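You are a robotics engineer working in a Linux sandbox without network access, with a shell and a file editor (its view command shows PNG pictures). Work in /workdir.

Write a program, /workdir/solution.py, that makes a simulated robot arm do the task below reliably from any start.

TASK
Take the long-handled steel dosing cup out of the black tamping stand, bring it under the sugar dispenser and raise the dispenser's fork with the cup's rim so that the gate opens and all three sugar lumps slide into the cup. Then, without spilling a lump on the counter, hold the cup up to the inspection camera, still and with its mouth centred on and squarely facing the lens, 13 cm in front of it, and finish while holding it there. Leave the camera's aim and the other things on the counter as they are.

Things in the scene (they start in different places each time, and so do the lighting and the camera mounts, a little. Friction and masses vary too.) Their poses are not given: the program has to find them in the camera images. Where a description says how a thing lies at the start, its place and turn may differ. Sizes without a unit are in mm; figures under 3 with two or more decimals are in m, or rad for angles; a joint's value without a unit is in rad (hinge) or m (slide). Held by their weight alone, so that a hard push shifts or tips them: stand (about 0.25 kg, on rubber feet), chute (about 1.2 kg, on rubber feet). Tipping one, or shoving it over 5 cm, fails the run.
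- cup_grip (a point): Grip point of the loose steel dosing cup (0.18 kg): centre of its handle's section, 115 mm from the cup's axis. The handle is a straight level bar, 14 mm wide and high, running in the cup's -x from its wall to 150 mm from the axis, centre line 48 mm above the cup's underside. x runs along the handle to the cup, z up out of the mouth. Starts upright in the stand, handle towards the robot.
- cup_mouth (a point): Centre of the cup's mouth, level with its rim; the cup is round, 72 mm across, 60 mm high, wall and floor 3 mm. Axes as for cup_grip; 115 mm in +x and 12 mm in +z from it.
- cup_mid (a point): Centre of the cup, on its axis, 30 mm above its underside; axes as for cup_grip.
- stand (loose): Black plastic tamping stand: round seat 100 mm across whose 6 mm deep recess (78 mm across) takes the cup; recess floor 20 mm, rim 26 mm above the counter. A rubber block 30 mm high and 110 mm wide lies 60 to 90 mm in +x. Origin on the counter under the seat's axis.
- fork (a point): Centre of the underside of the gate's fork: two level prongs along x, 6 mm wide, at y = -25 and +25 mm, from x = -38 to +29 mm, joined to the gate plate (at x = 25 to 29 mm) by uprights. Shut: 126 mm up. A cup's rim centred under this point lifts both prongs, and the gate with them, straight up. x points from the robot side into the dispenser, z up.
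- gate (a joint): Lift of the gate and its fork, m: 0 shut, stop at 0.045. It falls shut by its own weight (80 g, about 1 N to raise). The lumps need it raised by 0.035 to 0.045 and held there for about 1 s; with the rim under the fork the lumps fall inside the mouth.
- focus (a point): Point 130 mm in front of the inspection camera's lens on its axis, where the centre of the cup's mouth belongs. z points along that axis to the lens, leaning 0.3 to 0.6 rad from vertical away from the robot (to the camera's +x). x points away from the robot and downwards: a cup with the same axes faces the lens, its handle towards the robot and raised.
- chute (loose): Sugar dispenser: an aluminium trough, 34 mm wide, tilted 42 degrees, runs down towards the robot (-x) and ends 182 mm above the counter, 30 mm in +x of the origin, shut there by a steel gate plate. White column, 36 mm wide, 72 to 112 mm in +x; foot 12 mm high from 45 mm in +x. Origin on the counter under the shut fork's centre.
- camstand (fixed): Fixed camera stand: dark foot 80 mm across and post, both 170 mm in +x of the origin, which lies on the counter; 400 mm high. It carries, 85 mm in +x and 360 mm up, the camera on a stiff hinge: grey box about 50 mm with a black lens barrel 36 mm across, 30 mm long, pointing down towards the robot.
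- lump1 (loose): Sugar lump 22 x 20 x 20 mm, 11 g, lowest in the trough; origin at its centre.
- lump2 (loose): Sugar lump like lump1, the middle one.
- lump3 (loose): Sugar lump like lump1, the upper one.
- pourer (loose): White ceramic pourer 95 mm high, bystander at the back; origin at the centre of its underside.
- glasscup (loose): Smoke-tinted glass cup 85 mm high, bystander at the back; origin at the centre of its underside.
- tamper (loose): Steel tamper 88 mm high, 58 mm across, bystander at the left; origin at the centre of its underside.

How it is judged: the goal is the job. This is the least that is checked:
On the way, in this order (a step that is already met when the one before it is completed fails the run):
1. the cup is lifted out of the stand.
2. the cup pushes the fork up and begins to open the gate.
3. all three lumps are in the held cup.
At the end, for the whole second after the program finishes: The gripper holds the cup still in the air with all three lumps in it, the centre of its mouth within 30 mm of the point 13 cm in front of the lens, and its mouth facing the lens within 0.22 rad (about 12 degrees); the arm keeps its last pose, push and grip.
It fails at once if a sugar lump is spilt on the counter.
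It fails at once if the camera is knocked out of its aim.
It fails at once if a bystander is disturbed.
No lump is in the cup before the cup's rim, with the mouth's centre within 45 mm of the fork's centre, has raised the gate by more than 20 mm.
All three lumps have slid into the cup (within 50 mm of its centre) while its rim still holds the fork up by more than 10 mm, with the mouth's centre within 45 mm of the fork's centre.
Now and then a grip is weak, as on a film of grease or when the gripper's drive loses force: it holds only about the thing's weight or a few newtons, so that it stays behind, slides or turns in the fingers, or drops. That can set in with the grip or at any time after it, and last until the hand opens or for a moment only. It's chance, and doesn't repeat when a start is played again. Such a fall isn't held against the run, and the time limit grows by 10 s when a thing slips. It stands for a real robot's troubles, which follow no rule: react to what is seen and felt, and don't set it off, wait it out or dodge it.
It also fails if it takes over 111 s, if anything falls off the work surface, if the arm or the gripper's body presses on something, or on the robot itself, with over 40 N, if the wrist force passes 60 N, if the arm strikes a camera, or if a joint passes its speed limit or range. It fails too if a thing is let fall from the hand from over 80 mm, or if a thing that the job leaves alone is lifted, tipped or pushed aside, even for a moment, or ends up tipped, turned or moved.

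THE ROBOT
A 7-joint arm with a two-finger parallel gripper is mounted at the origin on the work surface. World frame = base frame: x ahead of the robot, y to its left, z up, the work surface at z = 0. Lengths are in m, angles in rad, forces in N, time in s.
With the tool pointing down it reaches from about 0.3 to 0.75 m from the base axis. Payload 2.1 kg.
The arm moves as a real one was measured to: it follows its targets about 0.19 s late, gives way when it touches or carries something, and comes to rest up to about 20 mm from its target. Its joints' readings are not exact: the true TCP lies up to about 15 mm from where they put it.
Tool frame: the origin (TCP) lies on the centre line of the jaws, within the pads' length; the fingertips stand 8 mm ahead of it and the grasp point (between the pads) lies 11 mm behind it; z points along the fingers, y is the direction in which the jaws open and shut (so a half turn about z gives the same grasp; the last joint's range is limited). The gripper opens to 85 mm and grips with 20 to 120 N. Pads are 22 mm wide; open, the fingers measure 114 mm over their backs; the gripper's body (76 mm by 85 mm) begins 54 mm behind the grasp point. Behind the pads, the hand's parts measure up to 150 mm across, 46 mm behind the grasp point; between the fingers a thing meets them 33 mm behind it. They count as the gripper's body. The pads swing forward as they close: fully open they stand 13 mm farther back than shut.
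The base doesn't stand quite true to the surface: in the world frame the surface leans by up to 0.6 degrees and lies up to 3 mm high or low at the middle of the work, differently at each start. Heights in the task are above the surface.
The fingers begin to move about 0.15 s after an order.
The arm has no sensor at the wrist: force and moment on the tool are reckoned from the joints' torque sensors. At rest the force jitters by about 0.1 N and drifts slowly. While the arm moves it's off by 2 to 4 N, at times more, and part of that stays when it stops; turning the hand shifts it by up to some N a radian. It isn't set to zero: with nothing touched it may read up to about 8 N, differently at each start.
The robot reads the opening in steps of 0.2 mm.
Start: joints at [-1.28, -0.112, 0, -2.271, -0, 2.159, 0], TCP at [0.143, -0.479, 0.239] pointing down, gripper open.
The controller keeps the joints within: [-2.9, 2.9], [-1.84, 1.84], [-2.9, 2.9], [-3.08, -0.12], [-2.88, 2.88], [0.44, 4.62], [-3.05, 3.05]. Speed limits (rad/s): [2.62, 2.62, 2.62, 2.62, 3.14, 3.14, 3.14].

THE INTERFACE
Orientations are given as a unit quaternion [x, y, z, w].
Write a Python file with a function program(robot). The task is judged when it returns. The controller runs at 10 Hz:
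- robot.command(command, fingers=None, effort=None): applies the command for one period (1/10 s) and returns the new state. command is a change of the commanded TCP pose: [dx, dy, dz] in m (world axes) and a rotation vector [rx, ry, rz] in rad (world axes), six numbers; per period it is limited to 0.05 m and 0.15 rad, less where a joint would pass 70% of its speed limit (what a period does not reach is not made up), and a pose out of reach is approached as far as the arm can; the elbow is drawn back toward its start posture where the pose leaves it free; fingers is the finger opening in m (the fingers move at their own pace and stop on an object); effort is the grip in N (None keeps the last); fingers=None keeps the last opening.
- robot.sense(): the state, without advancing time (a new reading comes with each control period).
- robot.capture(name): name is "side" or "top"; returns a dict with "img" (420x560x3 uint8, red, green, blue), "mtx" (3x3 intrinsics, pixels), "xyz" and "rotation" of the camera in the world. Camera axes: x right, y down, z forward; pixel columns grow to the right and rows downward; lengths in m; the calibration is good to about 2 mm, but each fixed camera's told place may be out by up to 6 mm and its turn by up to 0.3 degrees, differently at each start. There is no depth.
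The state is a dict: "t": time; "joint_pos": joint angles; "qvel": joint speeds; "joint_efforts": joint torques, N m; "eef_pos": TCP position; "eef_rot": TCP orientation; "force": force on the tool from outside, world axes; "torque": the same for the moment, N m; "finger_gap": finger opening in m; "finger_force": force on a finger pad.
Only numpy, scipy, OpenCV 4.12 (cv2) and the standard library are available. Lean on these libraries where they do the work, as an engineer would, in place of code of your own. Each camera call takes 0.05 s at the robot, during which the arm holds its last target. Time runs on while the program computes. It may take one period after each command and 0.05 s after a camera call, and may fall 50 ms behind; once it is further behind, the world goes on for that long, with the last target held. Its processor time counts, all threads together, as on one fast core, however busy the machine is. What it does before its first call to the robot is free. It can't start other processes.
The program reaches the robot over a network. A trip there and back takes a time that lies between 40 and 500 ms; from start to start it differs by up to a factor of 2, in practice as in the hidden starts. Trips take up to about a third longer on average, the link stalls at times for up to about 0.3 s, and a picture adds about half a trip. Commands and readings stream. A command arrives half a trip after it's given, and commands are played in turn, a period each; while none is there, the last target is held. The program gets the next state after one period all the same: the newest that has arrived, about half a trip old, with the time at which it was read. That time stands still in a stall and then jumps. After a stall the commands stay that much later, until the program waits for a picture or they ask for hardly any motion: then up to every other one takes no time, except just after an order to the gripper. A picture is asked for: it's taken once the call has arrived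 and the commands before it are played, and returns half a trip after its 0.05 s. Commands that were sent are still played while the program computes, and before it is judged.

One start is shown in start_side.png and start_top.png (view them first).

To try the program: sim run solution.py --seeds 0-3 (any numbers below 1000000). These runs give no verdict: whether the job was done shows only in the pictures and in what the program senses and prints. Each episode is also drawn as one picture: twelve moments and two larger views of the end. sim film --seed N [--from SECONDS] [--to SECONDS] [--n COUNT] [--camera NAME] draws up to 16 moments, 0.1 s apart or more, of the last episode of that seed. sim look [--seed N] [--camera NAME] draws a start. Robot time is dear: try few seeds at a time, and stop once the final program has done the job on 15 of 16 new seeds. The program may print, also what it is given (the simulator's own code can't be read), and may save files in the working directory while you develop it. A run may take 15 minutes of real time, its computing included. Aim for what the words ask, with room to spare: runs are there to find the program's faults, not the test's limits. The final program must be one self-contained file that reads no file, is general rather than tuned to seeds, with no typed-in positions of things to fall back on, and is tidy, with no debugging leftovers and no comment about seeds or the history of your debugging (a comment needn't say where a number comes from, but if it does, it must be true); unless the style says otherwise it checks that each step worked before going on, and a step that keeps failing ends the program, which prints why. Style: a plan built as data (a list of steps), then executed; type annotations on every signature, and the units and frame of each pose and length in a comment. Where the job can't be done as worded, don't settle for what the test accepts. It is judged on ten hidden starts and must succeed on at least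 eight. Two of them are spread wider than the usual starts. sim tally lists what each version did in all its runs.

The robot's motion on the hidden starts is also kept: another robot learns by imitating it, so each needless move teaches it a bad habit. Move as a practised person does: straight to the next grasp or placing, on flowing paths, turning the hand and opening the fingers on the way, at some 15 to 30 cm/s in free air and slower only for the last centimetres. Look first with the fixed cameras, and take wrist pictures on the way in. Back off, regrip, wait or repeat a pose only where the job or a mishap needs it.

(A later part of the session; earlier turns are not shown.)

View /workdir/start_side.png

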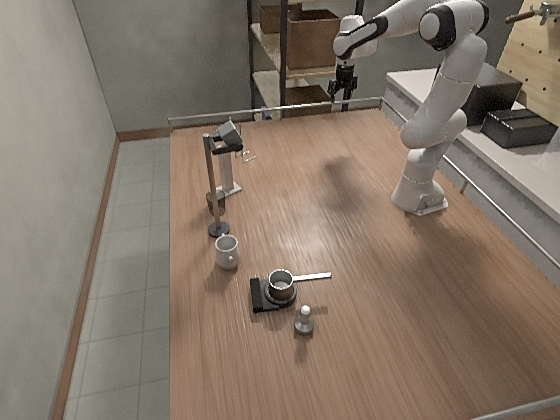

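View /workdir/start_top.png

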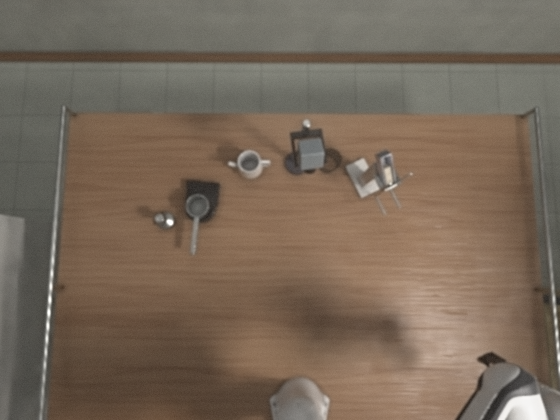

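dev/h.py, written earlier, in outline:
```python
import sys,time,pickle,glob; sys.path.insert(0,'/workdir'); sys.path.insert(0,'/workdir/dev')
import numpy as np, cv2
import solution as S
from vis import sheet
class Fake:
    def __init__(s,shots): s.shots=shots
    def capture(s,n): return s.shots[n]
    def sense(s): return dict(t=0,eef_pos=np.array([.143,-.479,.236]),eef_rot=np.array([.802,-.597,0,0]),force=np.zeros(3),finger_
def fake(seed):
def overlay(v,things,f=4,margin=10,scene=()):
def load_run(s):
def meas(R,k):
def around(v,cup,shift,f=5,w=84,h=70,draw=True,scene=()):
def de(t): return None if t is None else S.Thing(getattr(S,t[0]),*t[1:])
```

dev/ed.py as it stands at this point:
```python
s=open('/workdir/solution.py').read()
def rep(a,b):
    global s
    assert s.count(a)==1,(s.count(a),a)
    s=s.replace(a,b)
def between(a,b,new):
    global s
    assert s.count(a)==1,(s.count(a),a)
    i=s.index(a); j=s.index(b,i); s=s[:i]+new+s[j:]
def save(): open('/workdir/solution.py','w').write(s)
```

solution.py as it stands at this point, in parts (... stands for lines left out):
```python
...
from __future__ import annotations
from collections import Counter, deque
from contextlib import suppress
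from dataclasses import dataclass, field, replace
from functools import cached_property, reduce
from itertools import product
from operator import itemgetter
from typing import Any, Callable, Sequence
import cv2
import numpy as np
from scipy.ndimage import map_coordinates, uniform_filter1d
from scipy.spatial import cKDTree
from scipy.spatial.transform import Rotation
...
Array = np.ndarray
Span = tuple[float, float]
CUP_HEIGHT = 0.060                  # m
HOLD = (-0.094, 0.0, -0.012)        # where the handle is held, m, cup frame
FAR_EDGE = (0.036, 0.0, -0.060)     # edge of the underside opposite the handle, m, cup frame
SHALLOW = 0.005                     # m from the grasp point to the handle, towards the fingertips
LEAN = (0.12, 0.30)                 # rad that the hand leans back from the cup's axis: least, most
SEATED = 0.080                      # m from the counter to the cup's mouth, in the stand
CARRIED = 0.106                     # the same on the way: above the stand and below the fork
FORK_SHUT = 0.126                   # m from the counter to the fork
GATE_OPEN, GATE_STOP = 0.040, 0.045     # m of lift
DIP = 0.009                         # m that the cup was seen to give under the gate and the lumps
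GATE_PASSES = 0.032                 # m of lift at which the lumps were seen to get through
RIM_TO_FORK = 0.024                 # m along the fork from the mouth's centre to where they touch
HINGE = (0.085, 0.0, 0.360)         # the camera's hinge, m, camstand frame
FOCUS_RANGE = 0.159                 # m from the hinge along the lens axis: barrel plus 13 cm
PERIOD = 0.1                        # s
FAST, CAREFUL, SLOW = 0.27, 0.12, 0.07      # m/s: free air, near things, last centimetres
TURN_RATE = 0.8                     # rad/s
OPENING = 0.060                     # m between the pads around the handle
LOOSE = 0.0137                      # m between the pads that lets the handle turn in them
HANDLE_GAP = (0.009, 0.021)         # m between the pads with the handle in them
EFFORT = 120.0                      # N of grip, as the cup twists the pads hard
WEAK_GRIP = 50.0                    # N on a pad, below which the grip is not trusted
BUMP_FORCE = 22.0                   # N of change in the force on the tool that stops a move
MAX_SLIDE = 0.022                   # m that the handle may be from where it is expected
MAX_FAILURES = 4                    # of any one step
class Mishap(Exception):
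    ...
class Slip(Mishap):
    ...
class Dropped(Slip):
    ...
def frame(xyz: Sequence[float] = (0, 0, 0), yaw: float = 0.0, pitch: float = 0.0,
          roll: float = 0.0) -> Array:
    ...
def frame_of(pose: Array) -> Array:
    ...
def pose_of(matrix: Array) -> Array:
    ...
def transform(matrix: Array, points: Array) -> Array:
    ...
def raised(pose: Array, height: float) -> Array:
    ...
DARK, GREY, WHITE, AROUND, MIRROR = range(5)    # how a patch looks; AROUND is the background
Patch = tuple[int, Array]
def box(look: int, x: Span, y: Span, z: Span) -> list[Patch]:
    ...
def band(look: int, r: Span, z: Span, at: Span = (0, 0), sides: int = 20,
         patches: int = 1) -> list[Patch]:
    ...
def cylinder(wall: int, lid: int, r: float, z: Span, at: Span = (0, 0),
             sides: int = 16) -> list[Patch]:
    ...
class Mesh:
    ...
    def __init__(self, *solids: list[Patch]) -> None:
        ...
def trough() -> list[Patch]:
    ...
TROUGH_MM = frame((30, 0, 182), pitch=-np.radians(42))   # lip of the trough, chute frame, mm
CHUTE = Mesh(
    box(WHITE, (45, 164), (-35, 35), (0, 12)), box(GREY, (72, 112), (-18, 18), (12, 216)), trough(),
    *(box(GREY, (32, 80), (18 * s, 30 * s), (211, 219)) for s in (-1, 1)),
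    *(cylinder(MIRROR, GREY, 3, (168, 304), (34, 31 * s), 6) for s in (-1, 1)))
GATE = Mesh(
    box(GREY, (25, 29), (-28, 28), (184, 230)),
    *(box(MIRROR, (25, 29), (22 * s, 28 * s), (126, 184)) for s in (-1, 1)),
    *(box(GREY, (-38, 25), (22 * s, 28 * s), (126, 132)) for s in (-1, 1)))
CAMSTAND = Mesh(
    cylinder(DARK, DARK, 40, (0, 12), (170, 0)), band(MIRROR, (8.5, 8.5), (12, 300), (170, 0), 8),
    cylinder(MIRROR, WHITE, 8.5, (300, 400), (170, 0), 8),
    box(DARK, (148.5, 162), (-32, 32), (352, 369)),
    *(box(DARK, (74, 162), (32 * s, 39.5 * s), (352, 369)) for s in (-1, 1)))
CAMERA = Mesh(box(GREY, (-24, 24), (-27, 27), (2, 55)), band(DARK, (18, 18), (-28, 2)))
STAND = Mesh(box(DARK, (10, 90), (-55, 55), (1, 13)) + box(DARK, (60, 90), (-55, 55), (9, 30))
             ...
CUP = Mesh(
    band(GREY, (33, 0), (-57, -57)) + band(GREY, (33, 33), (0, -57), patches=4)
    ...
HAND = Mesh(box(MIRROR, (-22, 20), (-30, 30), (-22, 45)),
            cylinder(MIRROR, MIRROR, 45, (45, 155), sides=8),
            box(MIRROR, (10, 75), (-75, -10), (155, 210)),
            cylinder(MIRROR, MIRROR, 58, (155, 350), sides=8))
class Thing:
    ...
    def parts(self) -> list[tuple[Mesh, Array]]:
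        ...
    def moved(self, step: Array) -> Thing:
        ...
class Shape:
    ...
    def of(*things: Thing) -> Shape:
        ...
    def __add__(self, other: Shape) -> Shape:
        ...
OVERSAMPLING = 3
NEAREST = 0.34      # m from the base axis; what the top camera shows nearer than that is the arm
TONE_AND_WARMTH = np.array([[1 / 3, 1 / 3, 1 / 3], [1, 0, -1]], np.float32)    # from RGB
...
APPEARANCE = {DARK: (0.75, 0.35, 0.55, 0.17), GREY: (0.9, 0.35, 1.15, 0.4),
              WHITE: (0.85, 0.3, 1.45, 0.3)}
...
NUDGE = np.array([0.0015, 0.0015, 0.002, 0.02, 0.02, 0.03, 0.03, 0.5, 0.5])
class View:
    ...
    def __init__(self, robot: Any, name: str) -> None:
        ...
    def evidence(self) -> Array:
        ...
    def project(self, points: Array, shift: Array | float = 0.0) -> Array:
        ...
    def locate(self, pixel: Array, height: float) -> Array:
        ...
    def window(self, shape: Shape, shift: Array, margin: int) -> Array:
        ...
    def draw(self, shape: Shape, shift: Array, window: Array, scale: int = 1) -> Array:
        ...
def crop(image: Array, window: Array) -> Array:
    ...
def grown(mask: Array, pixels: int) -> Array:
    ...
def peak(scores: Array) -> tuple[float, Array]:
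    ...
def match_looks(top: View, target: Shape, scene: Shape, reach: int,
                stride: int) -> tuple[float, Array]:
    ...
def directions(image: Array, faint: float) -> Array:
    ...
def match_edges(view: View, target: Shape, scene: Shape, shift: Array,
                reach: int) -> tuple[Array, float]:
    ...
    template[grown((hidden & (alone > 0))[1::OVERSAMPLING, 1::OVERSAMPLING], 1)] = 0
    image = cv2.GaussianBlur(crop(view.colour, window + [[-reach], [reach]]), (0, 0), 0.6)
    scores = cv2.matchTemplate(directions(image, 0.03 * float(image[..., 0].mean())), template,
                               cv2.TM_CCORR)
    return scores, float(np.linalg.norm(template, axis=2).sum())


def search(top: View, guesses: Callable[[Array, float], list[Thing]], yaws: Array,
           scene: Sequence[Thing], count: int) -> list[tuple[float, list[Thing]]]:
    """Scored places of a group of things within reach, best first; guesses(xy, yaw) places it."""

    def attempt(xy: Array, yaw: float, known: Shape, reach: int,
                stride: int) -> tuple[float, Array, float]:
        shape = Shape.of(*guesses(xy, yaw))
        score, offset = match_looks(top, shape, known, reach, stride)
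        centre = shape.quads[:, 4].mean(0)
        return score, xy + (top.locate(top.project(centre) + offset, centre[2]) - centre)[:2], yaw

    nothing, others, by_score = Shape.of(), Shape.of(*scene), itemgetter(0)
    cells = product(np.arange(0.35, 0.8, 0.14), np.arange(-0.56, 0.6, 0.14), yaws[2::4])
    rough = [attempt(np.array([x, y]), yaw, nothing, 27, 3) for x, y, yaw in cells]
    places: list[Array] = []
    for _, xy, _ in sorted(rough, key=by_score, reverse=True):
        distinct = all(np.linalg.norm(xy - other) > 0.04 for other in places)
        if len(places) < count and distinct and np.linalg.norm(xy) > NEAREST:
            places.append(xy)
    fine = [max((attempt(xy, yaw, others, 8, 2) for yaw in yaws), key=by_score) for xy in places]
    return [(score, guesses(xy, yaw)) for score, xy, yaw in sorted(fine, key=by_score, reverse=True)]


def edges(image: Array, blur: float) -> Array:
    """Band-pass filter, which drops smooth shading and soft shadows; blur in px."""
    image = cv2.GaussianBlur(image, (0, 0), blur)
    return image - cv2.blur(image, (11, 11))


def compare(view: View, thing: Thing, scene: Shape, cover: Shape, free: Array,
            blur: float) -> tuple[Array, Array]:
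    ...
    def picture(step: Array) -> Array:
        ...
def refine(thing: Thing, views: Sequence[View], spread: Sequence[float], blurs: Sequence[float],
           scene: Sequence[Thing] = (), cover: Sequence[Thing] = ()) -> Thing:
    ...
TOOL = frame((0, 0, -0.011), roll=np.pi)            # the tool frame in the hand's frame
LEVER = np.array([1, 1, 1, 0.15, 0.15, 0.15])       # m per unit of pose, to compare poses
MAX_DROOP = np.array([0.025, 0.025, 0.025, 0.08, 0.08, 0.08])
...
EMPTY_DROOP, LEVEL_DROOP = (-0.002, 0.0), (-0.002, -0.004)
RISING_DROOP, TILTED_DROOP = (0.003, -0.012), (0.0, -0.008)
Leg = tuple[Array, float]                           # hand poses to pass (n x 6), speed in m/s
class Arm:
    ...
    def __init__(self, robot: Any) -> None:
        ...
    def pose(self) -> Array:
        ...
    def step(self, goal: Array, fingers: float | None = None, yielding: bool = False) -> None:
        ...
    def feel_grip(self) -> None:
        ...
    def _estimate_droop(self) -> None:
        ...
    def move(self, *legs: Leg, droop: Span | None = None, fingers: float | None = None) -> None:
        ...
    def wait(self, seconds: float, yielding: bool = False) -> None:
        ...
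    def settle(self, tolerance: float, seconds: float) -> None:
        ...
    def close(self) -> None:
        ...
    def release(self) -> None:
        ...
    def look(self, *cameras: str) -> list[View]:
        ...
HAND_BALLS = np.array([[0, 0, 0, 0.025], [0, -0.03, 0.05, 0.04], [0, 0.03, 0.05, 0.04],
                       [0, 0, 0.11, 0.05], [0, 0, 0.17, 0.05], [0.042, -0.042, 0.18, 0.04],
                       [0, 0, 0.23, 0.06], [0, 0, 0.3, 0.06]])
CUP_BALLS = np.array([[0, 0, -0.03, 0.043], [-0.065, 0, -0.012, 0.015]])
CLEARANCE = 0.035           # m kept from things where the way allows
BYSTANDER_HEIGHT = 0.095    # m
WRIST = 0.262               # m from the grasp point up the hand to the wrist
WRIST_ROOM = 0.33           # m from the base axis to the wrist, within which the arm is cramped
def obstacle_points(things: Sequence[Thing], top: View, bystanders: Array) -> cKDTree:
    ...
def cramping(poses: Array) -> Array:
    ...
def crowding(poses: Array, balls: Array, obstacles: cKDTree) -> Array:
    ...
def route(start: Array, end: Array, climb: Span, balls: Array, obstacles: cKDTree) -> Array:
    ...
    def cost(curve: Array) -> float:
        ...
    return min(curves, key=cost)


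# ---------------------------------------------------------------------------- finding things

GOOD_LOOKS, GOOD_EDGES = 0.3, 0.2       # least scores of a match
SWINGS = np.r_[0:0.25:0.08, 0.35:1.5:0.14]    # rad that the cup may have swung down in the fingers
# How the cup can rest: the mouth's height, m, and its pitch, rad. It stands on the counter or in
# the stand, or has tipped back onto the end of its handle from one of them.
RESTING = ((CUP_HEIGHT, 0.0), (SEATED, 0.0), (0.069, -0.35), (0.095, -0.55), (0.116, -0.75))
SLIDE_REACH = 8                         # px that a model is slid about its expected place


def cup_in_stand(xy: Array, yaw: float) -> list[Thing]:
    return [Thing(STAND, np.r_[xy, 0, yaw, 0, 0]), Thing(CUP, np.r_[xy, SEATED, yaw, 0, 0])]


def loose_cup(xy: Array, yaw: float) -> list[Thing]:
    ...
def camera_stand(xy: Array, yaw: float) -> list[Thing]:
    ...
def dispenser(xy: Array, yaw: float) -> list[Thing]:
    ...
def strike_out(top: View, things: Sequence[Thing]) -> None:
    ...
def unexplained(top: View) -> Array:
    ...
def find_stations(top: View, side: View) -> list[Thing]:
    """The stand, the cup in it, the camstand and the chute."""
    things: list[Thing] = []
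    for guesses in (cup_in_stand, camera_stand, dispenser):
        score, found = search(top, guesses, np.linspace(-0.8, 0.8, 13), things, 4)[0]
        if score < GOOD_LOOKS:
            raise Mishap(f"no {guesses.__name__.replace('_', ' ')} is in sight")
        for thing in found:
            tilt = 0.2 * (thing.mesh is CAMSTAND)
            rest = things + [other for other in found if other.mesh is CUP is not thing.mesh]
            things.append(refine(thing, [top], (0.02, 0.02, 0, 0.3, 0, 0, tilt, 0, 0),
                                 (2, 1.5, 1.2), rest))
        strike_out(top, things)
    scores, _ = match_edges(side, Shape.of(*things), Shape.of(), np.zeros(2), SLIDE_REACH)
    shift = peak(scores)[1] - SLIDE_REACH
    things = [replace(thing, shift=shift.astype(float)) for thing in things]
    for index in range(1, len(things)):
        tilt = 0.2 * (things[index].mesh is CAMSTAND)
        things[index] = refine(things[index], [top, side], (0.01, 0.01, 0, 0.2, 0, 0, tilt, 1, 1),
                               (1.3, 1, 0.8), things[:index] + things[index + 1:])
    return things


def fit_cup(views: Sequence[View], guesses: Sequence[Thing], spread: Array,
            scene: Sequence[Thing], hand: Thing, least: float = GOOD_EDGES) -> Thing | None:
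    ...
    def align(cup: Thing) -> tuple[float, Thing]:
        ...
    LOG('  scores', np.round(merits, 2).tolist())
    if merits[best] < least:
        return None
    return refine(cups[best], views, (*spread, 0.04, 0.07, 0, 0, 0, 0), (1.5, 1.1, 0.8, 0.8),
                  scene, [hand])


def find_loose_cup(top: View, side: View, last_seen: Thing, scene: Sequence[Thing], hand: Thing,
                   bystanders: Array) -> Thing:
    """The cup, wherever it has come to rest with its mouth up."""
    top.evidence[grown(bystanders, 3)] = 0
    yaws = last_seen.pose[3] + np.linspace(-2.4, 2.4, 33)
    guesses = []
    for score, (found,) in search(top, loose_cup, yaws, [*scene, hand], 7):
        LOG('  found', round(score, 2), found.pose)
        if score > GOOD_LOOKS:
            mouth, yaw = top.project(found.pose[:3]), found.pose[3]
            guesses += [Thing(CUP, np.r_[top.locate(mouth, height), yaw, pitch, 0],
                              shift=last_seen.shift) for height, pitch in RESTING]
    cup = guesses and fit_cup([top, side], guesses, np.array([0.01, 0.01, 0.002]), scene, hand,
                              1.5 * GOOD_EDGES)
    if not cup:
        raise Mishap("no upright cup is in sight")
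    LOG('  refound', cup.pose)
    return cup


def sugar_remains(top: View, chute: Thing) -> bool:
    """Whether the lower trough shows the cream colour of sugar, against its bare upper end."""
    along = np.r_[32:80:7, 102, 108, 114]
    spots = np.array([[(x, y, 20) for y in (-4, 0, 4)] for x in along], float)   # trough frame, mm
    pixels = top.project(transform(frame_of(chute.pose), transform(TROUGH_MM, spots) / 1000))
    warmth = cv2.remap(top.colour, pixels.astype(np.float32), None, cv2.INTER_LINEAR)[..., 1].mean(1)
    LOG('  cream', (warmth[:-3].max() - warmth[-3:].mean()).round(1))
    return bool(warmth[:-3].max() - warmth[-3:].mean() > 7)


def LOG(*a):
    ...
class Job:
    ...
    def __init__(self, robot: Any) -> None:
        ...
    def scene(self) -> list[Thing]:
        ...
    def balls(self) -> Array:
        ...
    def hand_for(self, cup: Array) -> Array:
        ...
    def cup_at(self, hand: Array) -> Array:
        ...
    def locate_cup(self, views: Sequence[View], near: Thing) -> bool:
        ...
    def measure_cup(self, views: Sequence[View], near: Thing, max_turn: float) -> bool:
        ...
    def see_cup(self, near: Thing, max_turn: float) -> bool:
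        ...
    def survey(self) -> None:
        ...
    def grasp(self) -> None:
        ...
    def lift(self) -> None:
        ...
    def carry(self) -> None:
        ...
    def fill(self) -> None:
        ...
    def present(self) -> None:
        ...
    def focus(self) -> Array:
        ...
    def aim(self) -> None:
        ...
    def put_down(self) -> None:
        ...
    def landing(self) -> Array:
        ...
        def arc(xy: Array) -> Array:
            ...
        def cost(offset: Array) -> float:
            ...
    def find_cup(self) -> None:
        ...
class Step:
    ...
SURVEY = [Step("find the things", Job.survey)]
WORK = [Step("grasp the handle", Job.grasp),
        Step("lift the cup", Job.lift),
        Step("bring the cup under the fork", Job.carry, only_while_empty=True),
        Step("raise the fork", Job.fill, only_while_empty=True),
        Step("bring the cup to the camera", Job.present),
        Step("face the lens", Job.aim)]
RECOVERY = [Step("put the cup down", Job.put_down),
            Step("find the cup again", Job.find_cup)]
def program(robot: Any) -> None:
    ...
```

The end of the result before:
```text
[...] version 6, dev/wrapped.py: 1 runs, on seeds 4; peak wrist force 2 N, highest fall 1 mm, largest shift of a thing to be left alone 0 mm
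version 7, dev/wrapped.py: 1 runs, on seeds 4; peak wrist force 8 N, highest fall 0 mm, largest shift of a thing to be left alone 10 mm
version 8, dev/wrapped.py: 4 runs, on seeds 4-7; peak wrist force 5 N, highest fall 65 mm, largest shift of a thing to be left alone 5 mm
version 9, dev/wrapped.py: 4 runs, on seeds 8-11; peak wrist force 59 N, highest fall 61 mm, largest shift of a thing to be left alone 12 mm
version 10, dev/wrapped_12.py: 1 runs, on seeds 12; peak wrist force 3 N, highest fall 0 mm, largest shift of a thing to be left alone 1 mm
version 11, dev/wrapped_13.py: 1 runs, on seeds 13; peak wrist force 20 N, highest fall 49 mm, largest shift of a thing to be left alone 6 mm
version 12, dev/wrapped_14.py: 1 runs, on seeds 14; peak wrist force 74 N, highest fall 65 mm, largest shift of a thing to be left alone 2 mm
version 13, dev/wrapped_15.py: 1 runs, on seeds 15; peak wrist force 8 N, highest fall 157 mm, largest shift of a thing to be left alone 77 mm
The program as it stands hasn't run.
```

```bash
cd /workdir && cat dev/inject.py dev/t15.py dev/t16.py dev/ren.py; cat > /tmp/l.py <<'E'
import sys; sys.path.insert(0,'/workdir/dev')
from h import *
for s in (6,9,12,13,14,15):
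    R=load_run(s)
    print(s,[(i,n,round(st['t'],1)) for i,(n,c,st,k) in enumerate(R['shots'])])
    for k,m in enumerate(R['meas']):
        try: print('   ',k,m[0],m[1],len(m[2]),None if m[-1] is None else m[-1][1])
        except Exception as e: print('   ',k,'old',len(m))
E
OMP_NUM_THREADS=1 python3 /tmp/l.py
```

```text
# dev only: loosen the fingers during a step, to exercise the recovery
_cur={'step':None,'n':0,'state':'armed','left':0}
for _i,_s in enumerate(WORK):
    def _w(job,_s=_s):
        _cur['step']=_s.action.__name__; _cur['n']=0; _s.action(job)
    WORK[_i]=Step(_s.name,_w,_s.only_while_empty)
def _hook(s,c,f,e):
    _cur['n']+=1
    if _cur['state']=='armed' and _cur['step']==INJ[0] and _cur['n']==INJ[1]:
        _cur['state']='on'; _cur['left']=INJ[2]; print('INJECT',INJ); return c,INJ[3],20
    if _cur['state']=='on':
        _cur['left']-=1
        if f is not None: _cur['state']='done'
        elif _cur['left']==0: _cur['state']='done'; return c,0.0,120
    return c,f,e
from h import *
S.LOG=lambda *a:None
ims=[]
for s in (0,8,11,12,14,15,19,20,18,22,16,1):
    r=fake(s); j=S.Job(r); j.survey(); v=S.View(r,'top'); chute=j.chute
    c=v.project(S.transform(S.frame_of(chute.pose),np.array([.06,0,.22]))).astype(int); w=np.array([c-[16,26],c+[16,26]])
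    im=cv2.resize(S.crop(v.rgb,w),None,fx=8,fy=8,interpolation=cv2.INTER_CUBIC)[...,::-1].copy()
    sp=np.array([[a,0,20] for a in range(0,121,20)],float)
    for p in v.project(S.transform(S.frame_of(chute.pose),S.transform(S.TROUGH_MM,sp)/1000)): cv2.circle(im,((p-w[0]+.5)*8).astype(int).tolist(),1,(0,0,255),-1)
    cv2.putText(im,str(s),(3,14),0,.5,(0,255,255)); ims.append(im)
    sp=np.array([[[a,y,20] for y in (-4,0,4)] for a in range(32,121,10)],float)
    px=v.project(S.transform(S.frame_of(chute.pose),S.transform(S.TROUGH_MM,sp)/1000)).astype(np.float32)
    col=cv2.remap(v.rgb.astype(np.float32),px,None,cv2.INTER_LINEAR).mean(1); print(s,col.mean(1).astype(int),(col[:,0]-col[:,2]).astype(int),(col[:,1]-col[:,2]).astype(int))
sheet(ims,6,'/tmp/a.png')
from h import *
for s in sys.argv[1:]:
    R=load_run(s)
    for k in range(len(R['meas'])):
        views,g,sp,scene,hand,cup=meas(R,k)
        if len(g)==5: sp=np.array([.01,.01,.002])
        print(s,k,[v.is_side for v in views],end=''); t=time.process_time(); c=S.fit_cup(views,g,sp,scene,hand); print('       vs guess',c and (c.pose-g[0].pose)[:5],'vs old',c and cup and (c.pose-cup.pose)[:5],round(time.process_time()-t,2))
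import sys,re,os,glob
seed=None
for l in sys.stdin:
    m=re.match(r'seed (\d+)',l)
    if m: seed=m.group(1)
    m=re.search(r'TAG (\w+)',l)
    if m:
        for f in glob.glob(f'/workdir/data/*_{m.group(1)}.pkl'):
            pre=os.path.basename(f).split('_')[0]
            os.rename(f,f'/workdir/data/{"s" if pre=="cap" else pre}{seed}.pkl')
    else: print(l,end='')
6 [(0, 'top', 0.4), (1, 'side', 0.9), (2, 'side', 7.8), (3, 'top', 11.4), (4, 'side', 11.9), (5, 'side', 17.0), (6, 'side', 20.2), (7, 'top', 20.7), (8, 'side', 23.4), (9, 'top', 23.9), (10, 'side', 25.8), (11, 'top', 26.3), (12, 'top', 30.3), (13, 'side', 30.8)]
    0 3 1 10 [ 0.569 -0.229  0.104 -0.131 -0.005 -0.01 ]
    1 5 2 5 [ 0.563 -0.26   0.073 -0.223  0.022  0.   ]
    2 6 1 10 [ 0.576 -0.267  0.103 -0.235 -0.001 -0.006]
    3 8 2 10 [ 0.591  0.267  0.118 -0.064  0.011  0.014]
    4 10 2 10 [ 0.611  0.275  0.154 -0.052  0.057 -0.002]
    5 12 2 10 [ 0.6    0.267  0.163 -0.038  0.032 -0.009]
    6 14 2 10 [ 0.599  0.082  0.219  0.11   0.5   -0.   ]
9 [(0, 'top', 0.3), (1, 'side', 0.8), (2, 'top', 9.2), (3, 'side', 9.7), (4, 'side', 14.1), (5, 'side', 16.6), (6, 'top', 17.1), (7, 'side', 19.8), (8, 'top', 20.2), (9, 'side', 21.1), (10, 'top', 21.5), (11, 'top', 27.5), (12, 'side', 28.0)]
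    0 4 2 5 [ 0.512 -0.239  0.084  0.216 -0.049  0.   ]
    1 5 1 11 [ 0.519 -0.236  0.12   0.208  0.001 -0.009]
    2 7 2 11 [0.638 0.043 0.103 0.278 0.014 0.004]
    3 9 2 11 [0.652 0.051 0.126 0.274 0.449 0.   ]
    4 11 2 11 [ 0.63   0.039  0.083  0.295  1.026 -0.   ]
    5 13 2 5 [ 0.773  0.186  0.063  1.413 -0.023  0.   ]
12 [(0, 'top', 0.4), (1, 'side', 1.0), (2, 'side', 7.2), (3, 'side', 9.6), (4, 'top', 10.2), (5, 'top', 14.9), (6, 'side', 15.5), (7, 'top', 24.1), (8, 'side', 24.7), (9, 'top', 26.9), (10, 'side', 27.6), (11, 'top', 29.8), (12, 'side', 30.4), (13, 'top', 32.6), (14, 'side', 33.2)]
    0 3 1 13 [ 0.546 -0.168  0.117 -0.149  0.001  0.001]
    1 5 2 13 [ 0.573  0.013  0.066 -0.024  0.443 -0.001]
    2 7 2 5 [ 0.231 -0.065  0.114  1.067 -0.798  0.   ]
    3 9 2 5 None
    4 11 2 5 None
    5 13 2 5 None
    6 15 2 5 None
13 [(0, 'top', 0.4), (1, 'side', 0.9), (2, 'side', 6.7), (3, 'top', 7.2), (4, 'side', 9.7), (5, 'top', 10.2), (6, 'side', 12.9), (7, 'top', 13.5), (8, 'side', 15.8), (9, 'top', 16.3), (10, 'side', 19.4), (11, 'top', 20.0), (12, 'top', 24.9), (13, 'side', 25.4), (14, 'side', 30.1), (15, 'side', 33.1)]
    0 3 1 13 None
    1 4 2 13 [ 0.626 -0.318  0.117 -0.182  0.016  0.   ]
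    2 6 2 13 [ 0.571 -0.078  0.104 -0.434  0.029  0.014]
    3 8 2 13 [ 0.579 -0.07   0.167 -0.381  0.052 -0.001]
    4 10 2 13 [ 0.609  0.112  0.096 -0.068  0.596  0.008]
    5 12 2 13 [ 0.597  0.116  0.054 -0.079  0.413  0.019]
    6 14 2 5 [ 0.568  0.117  0.06  -0.077 -0.004  0.   ]
    7 15 1 13 [ 0.571  0.117  0.106 -0.082 -0.     0.004]
    8 16 1 13 [ 0.654  0.276  0.206  0.14   0.282 -0.001]
14 [(0, 'top', 0.4), (1, 'side', 0.9), (2, 'side', 6.9), (3, 'side', 8.9), (4, 'top', 9.5), (5, 'side', 12.5), (6, 'top', 13.0), (7, 'side', 15.2), (8, 'top', 15.8)]
    0 3 1 13 [ 0.562 -0.086  0.114  0.222  0.014 -0.004]
    1 5 2 13 [ 0.558 -0.309  0.101  0.053  0.084 -0.006]
    2 7 2 13 None
    3 9 2 13 None
15 [(0, 'top', 0.3), (1, 'side', 0.8), (2, 'side', 8.5), (3, 'side', 10.0), (4, 'top', 10.5), (5, 'top', 15.8), (6, 'side', 16.3), (7, 'top', 18.6), (8, 'side', 19.0), (9, 'top', 21.4), (10, 'side', 21.8), (11, 'side', 27.7), (12, 'side', 31.2), (13, 'top', 31.7), (14, 'side', 34.4), (15, 'top', 34.8), (16, 'side', 38.9), (17, 'side', 41.2)]
    0 3 1 13 [ 0.512  0.393  0.116 -0.284  0.008  0.014]
    1 5 2 13 [ 0.51   0.3    0.089 -0.157  0.214 -0.011]
    2 7 2 10 None
    3 9 2 10 None
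    4 11 2 15 [ 0.427  0.219  0.063 -0.926 -0.3    0.   ]
    5 12 1 13 [ 0.422  0.224  0.104 -0.937  0.056 -0.02 ]
    6 14 2 13 [ 0.578 -0.172  0.103  0.324  0.08  -0.002]
    7 16 2 13 [ 0.577 -0.175  0.169  0.258  0.018  0.004]
    8 17 1 13 [ 0.511  0.06   0.217  0.124  0.599 -0.027]
    9 18 1 13 [ 0.504  0.055  0.218  0.11   0.531 -0.003]
```

```bash
cd /workdir && cat > dev/t17.py <<'E'
from h import *
S.LOG=lambda *a:None
CASES=[(6,1,(.569,-.229,-.13)),(9,0,(.512,-.239,.2)),(9,5,(.63,.04,.3)),(12,2,(.573,.013,0)),(13,6,(.597,.116,-.08)),(15,2,(.51,.3,-.15)),(15,4,(.51,.3,-.15))]
def case(s,k):
    R=load_run(s)
    j=S.Job(fake(s)); j.survey()
    n=R['meas'][k][0]
    sh={nm:c for nm,c,_,_ in R['shots'][n-2:n]}
    a=S.Arm.__new__(S.Arm); a.state=R['shots'][n-1][2]
    return j,S.View(Fake(sh),'top'),S.View(Fake(sh),'side'),S.Thing(S.HAND,a.pose)
if __name__=='__main__':
    ims=[]
    for s,k,e in CASES:
        j,top,side,hand=case(s,k)
        c=top.project(np.array([e[0],e[1],.06])).astype(int); w=np.array([c-70,c+70])
        ims.append(cv2.resize(S.crop(top.rgb,w)[...,::-1],None,fx=2.5,fy=2.5))
        ims.append(cv2.resize(cv2.cvtColor((S.crop(top.evidence[...,1].copy(),w)*127+128).clip(0,255).astype(np.uint8),cv2.COLOR_GRAY2BGR),None,fx=2.5,fy=2.5))
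    sheet(ims,4,'/tmp/a.png')
E
cd dev && OMP_NUM_THREADS=1 python3 t17.py
```

View /tmp/a.png

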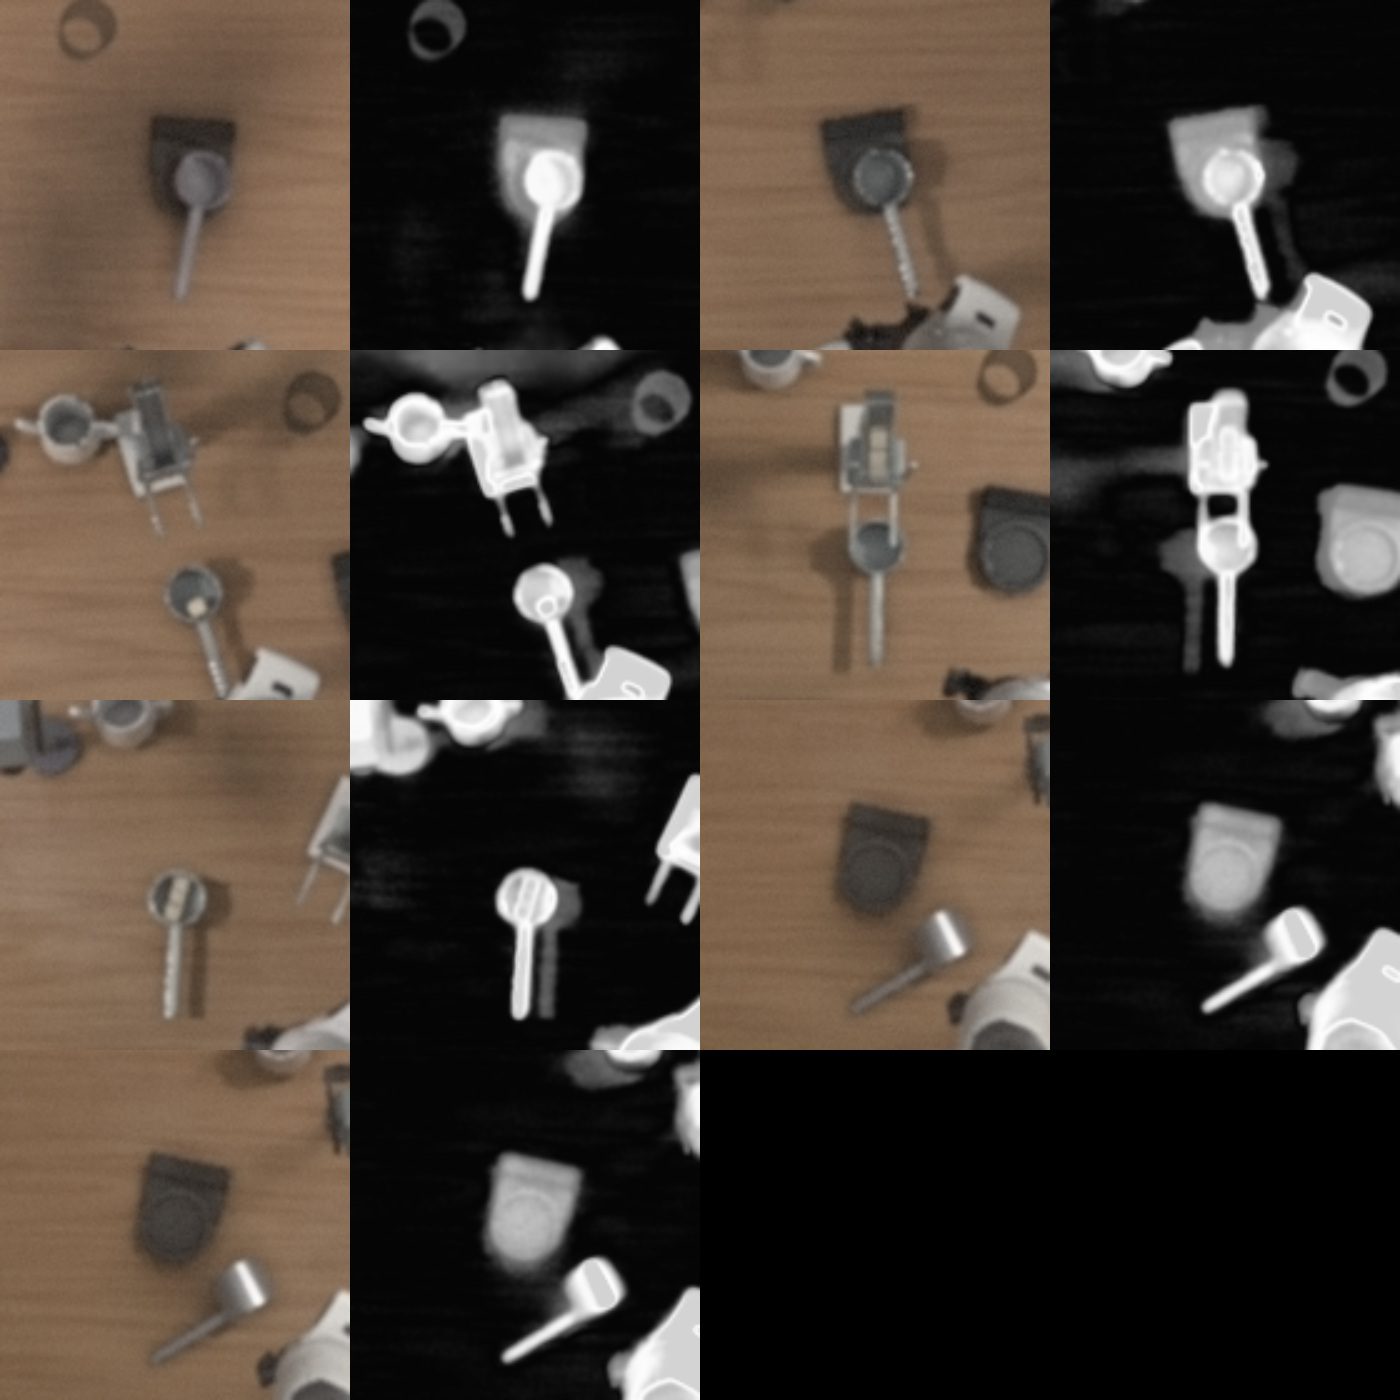

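```bash
cd /workdir && cat > /tmp/e.py <<'E'
import sys; sys.path.insert(0,'/workdir/dev')
import ed
ed.between('def search(top: View','def edges(image','''def search(top: View, guesses: Callable[[Array, float], list[Thing]], cells: Array, yaws: Array,
           scene: Sequence[Thing], count: int) -> list[tuple[float, list[Thing]]]:
    """The count best scored places of a group of things, which guesses(xy, yaw) puts at a place.

    Each of the cells (n x 2, m) is searched to about 7 cm around, at each of the yaws, rad.
    """

    def attempt(xy: Array, yaw: float, known: Shape, reach: int,
                stride: int) -> tuple[float, Array, float]:
        shape = Shape.of(*guesses(xy, yaw))
        score, offset = match_looks(top, shape, known, reach, stride)
        centre = shape.quads[:, 4].mean(0)
        return score, xy + (top.locate(top.project(centre) + offset, centre[2]) - centre)[:2], yaw

    nothing, others, by_score = Shape.of(), Shape.of(*scene), itemgetter(0)
    rough = [attempt(xy, yaw, nothing, 27, 3) for xy, yaw in product(cells, yaws[2::4])]
    places: list[Array] = []
    for _, xy, _ in sorted(rough, key=by_score, reverse=True):
        distinct = all(np.linalg.norm(xy - other) > 0.04 for other in places)
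        if len(places) < count and distinct and np.linalg.norm(xy) > NEAREST:
            places.append(xy)
    fine = [max((attempt(xy, yaw, others, 8, 2) for yaw in yaws), key=by_score) for xy in places]
    fine.sort(key=by_score, reverse=True)
    return [(score, guesses(xy, yaw)) for score, xy, yaw in fine]


''')
ed.rep('''        score, found = search(top, guesses, np.linspace(-0.8, 0.8, 13), things, 4)[0]
''','''        score, found = search(top, guesses, WITHIN_REACH, np.linspace(-0.8, 0.8, 13), things, 4)[0]
''')
ed.rep('''SLIDE_REACH = 8  ''','''WITHIN_REACH = np.array(list(product(np.arange(0.35, 0.8, 0.14), np.arange(-0.56, 0.6, 0.14))))
NEARBY = np.array(list(product((-0.1, 0, 0.1), repeat=2)))      # m about a spot on the counter
SLIDE_REACH = 8  ''')
ed.rep('''    yaws = last_seen.pose[3] + np.linspace(-2.4, 2.4, 33)
    guesses = []
    for score, (found,) in search(top, loose_cup, yaws, [*scene, hand], 7):
''','''    strike_out(top, [hand, *scene[1:]])
    yaws = last_seen.pose[3] + np.linspace(-1.8, 1.8, 37)
    guesses = []
    for score, (found,) in search(top, loose_cup, last_seen.pose[:2] + NEARBY, yaws, [*scene, hand], 4):
''')
ed.save()
E
python3 /tmp/e.py; cat > dev/t18.py <<'E'
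from t17 import *
for s,k,e in CASES:
    j,top,side,hand=case(s,k)
    S.LOG=print; print('CASE',s,k); t=time.process_time()
    try: S.find_loose_cup(top,side,S.Thing(S.CUP,np.array([e[0],e[1],.06,e[2],0,0]),shift=j.cup.shift),j.scene,hand,j.bystanders)
    except S.Mishap as m: print('  FAIL',m)
    print('  time',round(time.process_time()-t,2)); S.LOG=lambda *a:None
E
cd dev; OMP_NUM_THREADS=1 python3 t18.py
```

```text
CASE 6 1
  found 0.72 [ 0.565 -0.263  0.07  -0.23   0.     0.   ]
  found 0.55 [ 0.57  -0.244  0.07  -0.03   0.     0.   ]
  scores [0.48, 0.62, 0.4, 0.3, 0.24, 0.39, 0.46, 0.34, 0.36, 0.26]
  refound [ 0.563 -0.259  0.078 -0.221  0.028  0.   ]
  time 0.33
CASE 9 0
  found 0.62 [ 0.515 -0.243  0.07   0.2    0.     0.   ]
  found 0.56 [ 0.506 -0.235  0.07   0.3    0.     0.   ]
  found 0.54 [ 0.532 -0.243  0.07   0.2    0.     0.   ]
  found 0.07 [ 0.344 -0.35   0.07  -0.2    0.     0.   ]
  scores [0.46, 0.56, 0.37, 0.26, 0.18, 0.43, 0.51, 0.38, 0.32, 0.23, 0.41, 0.51, 0.32, 0.21, 0.1]
  refound [ 0.512 -0.239  0.083  0.216 -0.043  0.   ]
  time 0.46
CASE 9 5
  found 0.54 [0.539 0.023 0.07  0.3   0.    0.   ]
  found -0.0 [0.773 0.19  0.07  1.5   0.    0.   ]
  found -0.0 [0.77  0.097 0.07  0.2   0.    0.   ]
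  found -0.01 [ 0.762  0.083  0.07  -1.5    0.     0.   ]
  scores [0.6, 0.48, 0.45, 0.36, 0.31]
  refound [0.541 0.02  0.056 0.266 0.053 0.   ]
  time 0.38
CASE 12 2
  found 0.44 [0.55  0.013 0.07  0.    0.    0.   ]
  found 0.3 [0.627 0.01  0.07  0.    0.    0.   ]
  found 0.14 [ 0.54  -0.146  0.07   1.8    0.     0.   ]
  found 0.04 [ 0.361 -0.153  0.07  -0.3    0.     0.   ]
  scores [0.65, 0.55, 0.52, 0.42, 0.39, 0.11, 0.14, 0.09, 0.05, 0.06]
  refound [ 0.548  0.012  0.059 -0.016  0.004  0.   ]
  time 0.45
CASE 13 6
  found 0.58 [ 0.567  0.116  0.07  -0.08   0.     0.   ]
  found 0.0 [0.805 0.328 0.07  1.72  0.    0.   ]
  found -0.0 [ 0.811  0.17   0.07  -1.68   0.     0.   ]
  found -0.01 [ 0.763  0.284  0.07  -1.88   0.     0.   ]
  scores [0.66, 0.58, 0.51, 0.36, 0.27]
  refound [ 0.568  0.116  0.063 -0.079 -0.003  0.   ]
  time 0.36
CASE 15 2
  found 0.41 [ 0.435  0.208  0.07  -0.85   0.     0.   ]
  found 0.11 [0.52  0.293 0.07  0.65  0.    0.   ]
  found 0.09 [0.533 0.287 0.07  0.55  0.    0.   ]
  scores [0.41, 0.32, 0.5, 0.32, 0.26]
  refound [ 0.426  0.218  0.062 -0.907 -0.321  0.   ]
  time 0.37
CASE 15 4
  found 0.4 [ 0.435  0.208  0.07  -0.85   0.     0.   ]
  found 0.1 [0.52  0.293 0.07  0.65  0.    0.   ]
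  found 0.09 [0.533 0.287 0.07  0.55  0.    0.   ]
  scores [0.41, 0.33, 0.5, 0.32, 0.25]
  refound [ 0.427  0.219  0.064 -0.918 -0.306  0.   ]
  time 0.34
```

```bash
cd /workdir && cat > /tmp/e.py <<'E'
import sys; sys.path.insert(0,'/workdir/dev')
import ed
ed.between('# How the cup can rest','SLIDE_REACH = 8','''# How the cup can rest: its centre's height, m, its pitch and its roll, rad. It stands on the
# counter or in the stand, has tipped back onto the end of its handle, or lies on either side.
RESTING = ((0.030, 0, 0), (0.050, 0, 0), (0.041, -0.35, 0), (0.069, -0.55, 0), (0.094, -0.75, 0),
           (0.036, -0.2, np.pi / 2), (0.036, -0.2, -np.pi / 2))
WITHIN_REACH = np.array(list(product(np.arange(0.35, 0.8, 0.14), np.arange(-0.56, 0.6, 0.14))))
''')
ed.between('def find_loose_cup','def sugar_remains','''def find_loose_cup(top: View, side: View, last_seen: Thing, scene: Sequence[Thing], hand: Thing,
                   bystanders: Array) -> Thing:
    """The cup, wherever it has come to rest with its mouth up."""
    top.evidence[grown(bystanders, 3)] = 0
    strike_out(top, [hand] + [thing for thing in scene if thing.mesh is not STAND])
    yaws = last_seen.pose[3] + np.linspace(-1.8, 1.8, 37)
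    half = np.array([0, 0, CUP_HEIGHT / 2])
    guesses = []
    for score, (found,) in search(top, loose_cup, WITHIN_REACH, yaws, [*scene, hand], 6):
        LOG('  found', round(score, 2), found.pose)
        if score > GOOD_LOOKS:
            pixel, yaw = top.project(found.pose[:3] - half), found.pose[3]
            for height, pitch, roll in RESTING:
                centre = frame(top.locate(pixel, height), yaw, pitch, roll)
                guesses.append(Thing(CUP, pose_of(centre @ frame(half)), shift=last_seen.shift))
    cup = guesses and fit_cup([top, side], guesses, np.array([0.01, 0.01, 0.002]), scene, hand,
                              2 * GOOD_EDGES)
    if not cup:
        raise Mishap("no cup is in sight")
    LOG('  refound', cup.pose)
    if abs(cup.pose[5]) > 0.5:
        raise Mishap("the cup lies on its side")
    return cup


''')
ed.save()
E
python3 /tmp/e.py; cd dev; OMP_NUM_THREADS=1 python3 t18.py
```

```text
CASE 6 1
  found 0.71 [ 0.562 -0.259  0.07  -0.23   0.     0.   ]
  found 0.11 [ 0.267 -0.195  0.07  -0.33   0.     0.   ]
  found 0.05 [ 0.322 -0.324  0.07  -0.53   0.     0.   ]
  found 0.0 [ 0.287 -0.324  0.07  -1.23   0.     0.   ]
  found -0.0 [ 0.714  0.279  0.07  -0.23   0.     0.   ]
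  found -0.0 [0.723 0.262 0.07  0.07  0.    0.   ]
  scores [0.48, 0.59, 0.39, 0.28, 0.25, 0.35, 0.19]
  refound [ 0.563 -0.259  0.078 -0.221  0.028  0.   ]
  time 0.85
CASE 9 0
  found 0.65 [ 0.517 -0.242  0.07   0.2    0.     0.   ]
  found 0.58 [ 0.53  -0.238  0.07   0.2    0.     0.   ]
  found 0.48 [ 0.521 -0.22   0.07   0.4    0.     0.   ]
  found 0.32 [ 0.242 -0.34   0.07  -0.3    0.     0.   ]
  found 0.0 [0.819 0.431 0.07  1.1   0.    0.   ]
  found 0.0 [ 0.339 -0.344  0.07  -1.6    0.     0.   ]
  scores [0.45, 0.55, 0.38, 0.28, 0.2, 0.33, 0.15, 0.43, 0.52, 0.36, 0.26, 0.19, 0.28, 0.12, 0.34, 0.41, 0.37, 0.33, 0.24, 0.27, 0.15, -0.02, -0.02, 0.03, 0.06, 0.08, 0.01, 0.03]
  refound [ 0.512 -0.239  0.084  0.217 -0.047  0.   ]
  time 0.87
CASE 9 5
  found 0.53 [0.54  0.023 0.07  0.3   0.    0.   ]
  found 0.24 [ 0.511 -0.232  0.07  -1.     0.     0.   ]
  found 0.13 [ 0.429 -0.075  0.07  -0.     0.     0.   ]
  found 0.13 [ 0.33  -0.045  0.07  -0.9    0.     0.   ]
  found 0.0 [0.729 0.426 0.07  1.6   0.    0.   ]
  found 0.0 [0.784 0.43  0.07  1.3   0.    0.   ]
  scores [0.59, 0.48, 0.43, 0.33, 0.27, 0.33, 0.21]
  refound [0.541 0.021 0.056 0.271 0.048 0.   ]
  time 0.86
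CASE 12 2
  found 0.41 [0.55  0.017 0.07  0.    0.    0.   ]
  found 0.21 [ 0.312 -0.172  0.07  -0.1    0.     0.   ]
  found 0.16 [ 0.353 -0.134  0.07  -0.2    0.     0.   ]
  found 0.04 [ 0.275 -0.242  0.07  -0.2    0.     0.   ]
  found 0.0 [0.679 0.535 0.07  1.4   0.    0.   ]
  found -0.0 [ 0.65   0.408  0.07  -1.7    0.     0.   ]
  scores [0.62, 0.52, 0.47, 0.39, 0.34, 0.41, 0.35]
  refound [ 0.548  0.012  0.059 -0.017  0.005  0.   ]
  time 0.86
CASE 13 6
  found 0.56 [ 0.57   0.117  0.07  -0.08   0.     0.   ]
  found 0.06 [ 0.296 -0.125  0.07   0.02   0.     0.   ]
  found 0.04 [ 0.367 -0.027  0.07  -0.38   0.     0.   ]
  found 0.03 [ 0.402 -0.118  0.07  -0.08   0.     0.   ]
  found 0.03 [0.833 0.314 0.07  1.32  0.    0.   ]
  found 0.0 [ 0.838  0.199  0.07  -1.18   0.     0.   ]
  scores [0.65, 0.59, 0.51, 0.36, 0.27, 0.46, 0.31]
  refound [ 0.568  0.116  0.063 -0.077 -0.005  0.   ]
  time 0.81
CASE 15 2
  found 0.4 [ 0.435  0.211  0.07  -0.85   0.     0.   ]
  found 0.12 [0.358 0.081 0.07  0.55  0.    0.   ]
  found 0.1 [ 0.427  0.094  0.07  -1.45   0.     0.   ]
  found -0.0 [ 0.716 -0.193  0.07   0.45   0.     0.   ]
  found -0.0 [ 0.705 -0.2    0.07   0.45   0.     0.   ]
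  found -0.02 [0.78  0.174 0.07  0.75  0.    0.   ]
  scores [0.41, 0.33, 0.55, 0.36, 0.31, 0.46, 0.39]
  refound [ 0.427  0.22   0.063 -0.916 -0.305  0.   ]
  time 0.81
CASE 15 4
  found 0.39 [ 0.435  0.211  0.07  -0.85   0.     0.   ]
  found 0.14 [0.513 0.292 0.07  0.75  0.    0.   ]
  found 0.0 [ 0.382  0.048  0.07  -0.95   0.     0.   ]
  found -0.0 [ 0.716 -0.193  0.07   0.45   0.     0.   ]
  found -0.0 [ 0.705 -0.2    0.07   0.45   0.     0.   ]
  found -0.02 [0.78  0.174 0.07  0.75  0.    0.   ]
  scores [0.41, 0.33, 0.55, 0.36, 0.31, 0.45, 0.39]
  refound [ 0.427  0.219  0.063 -0.914 -0.312  0.   ]
  time 0.91
```

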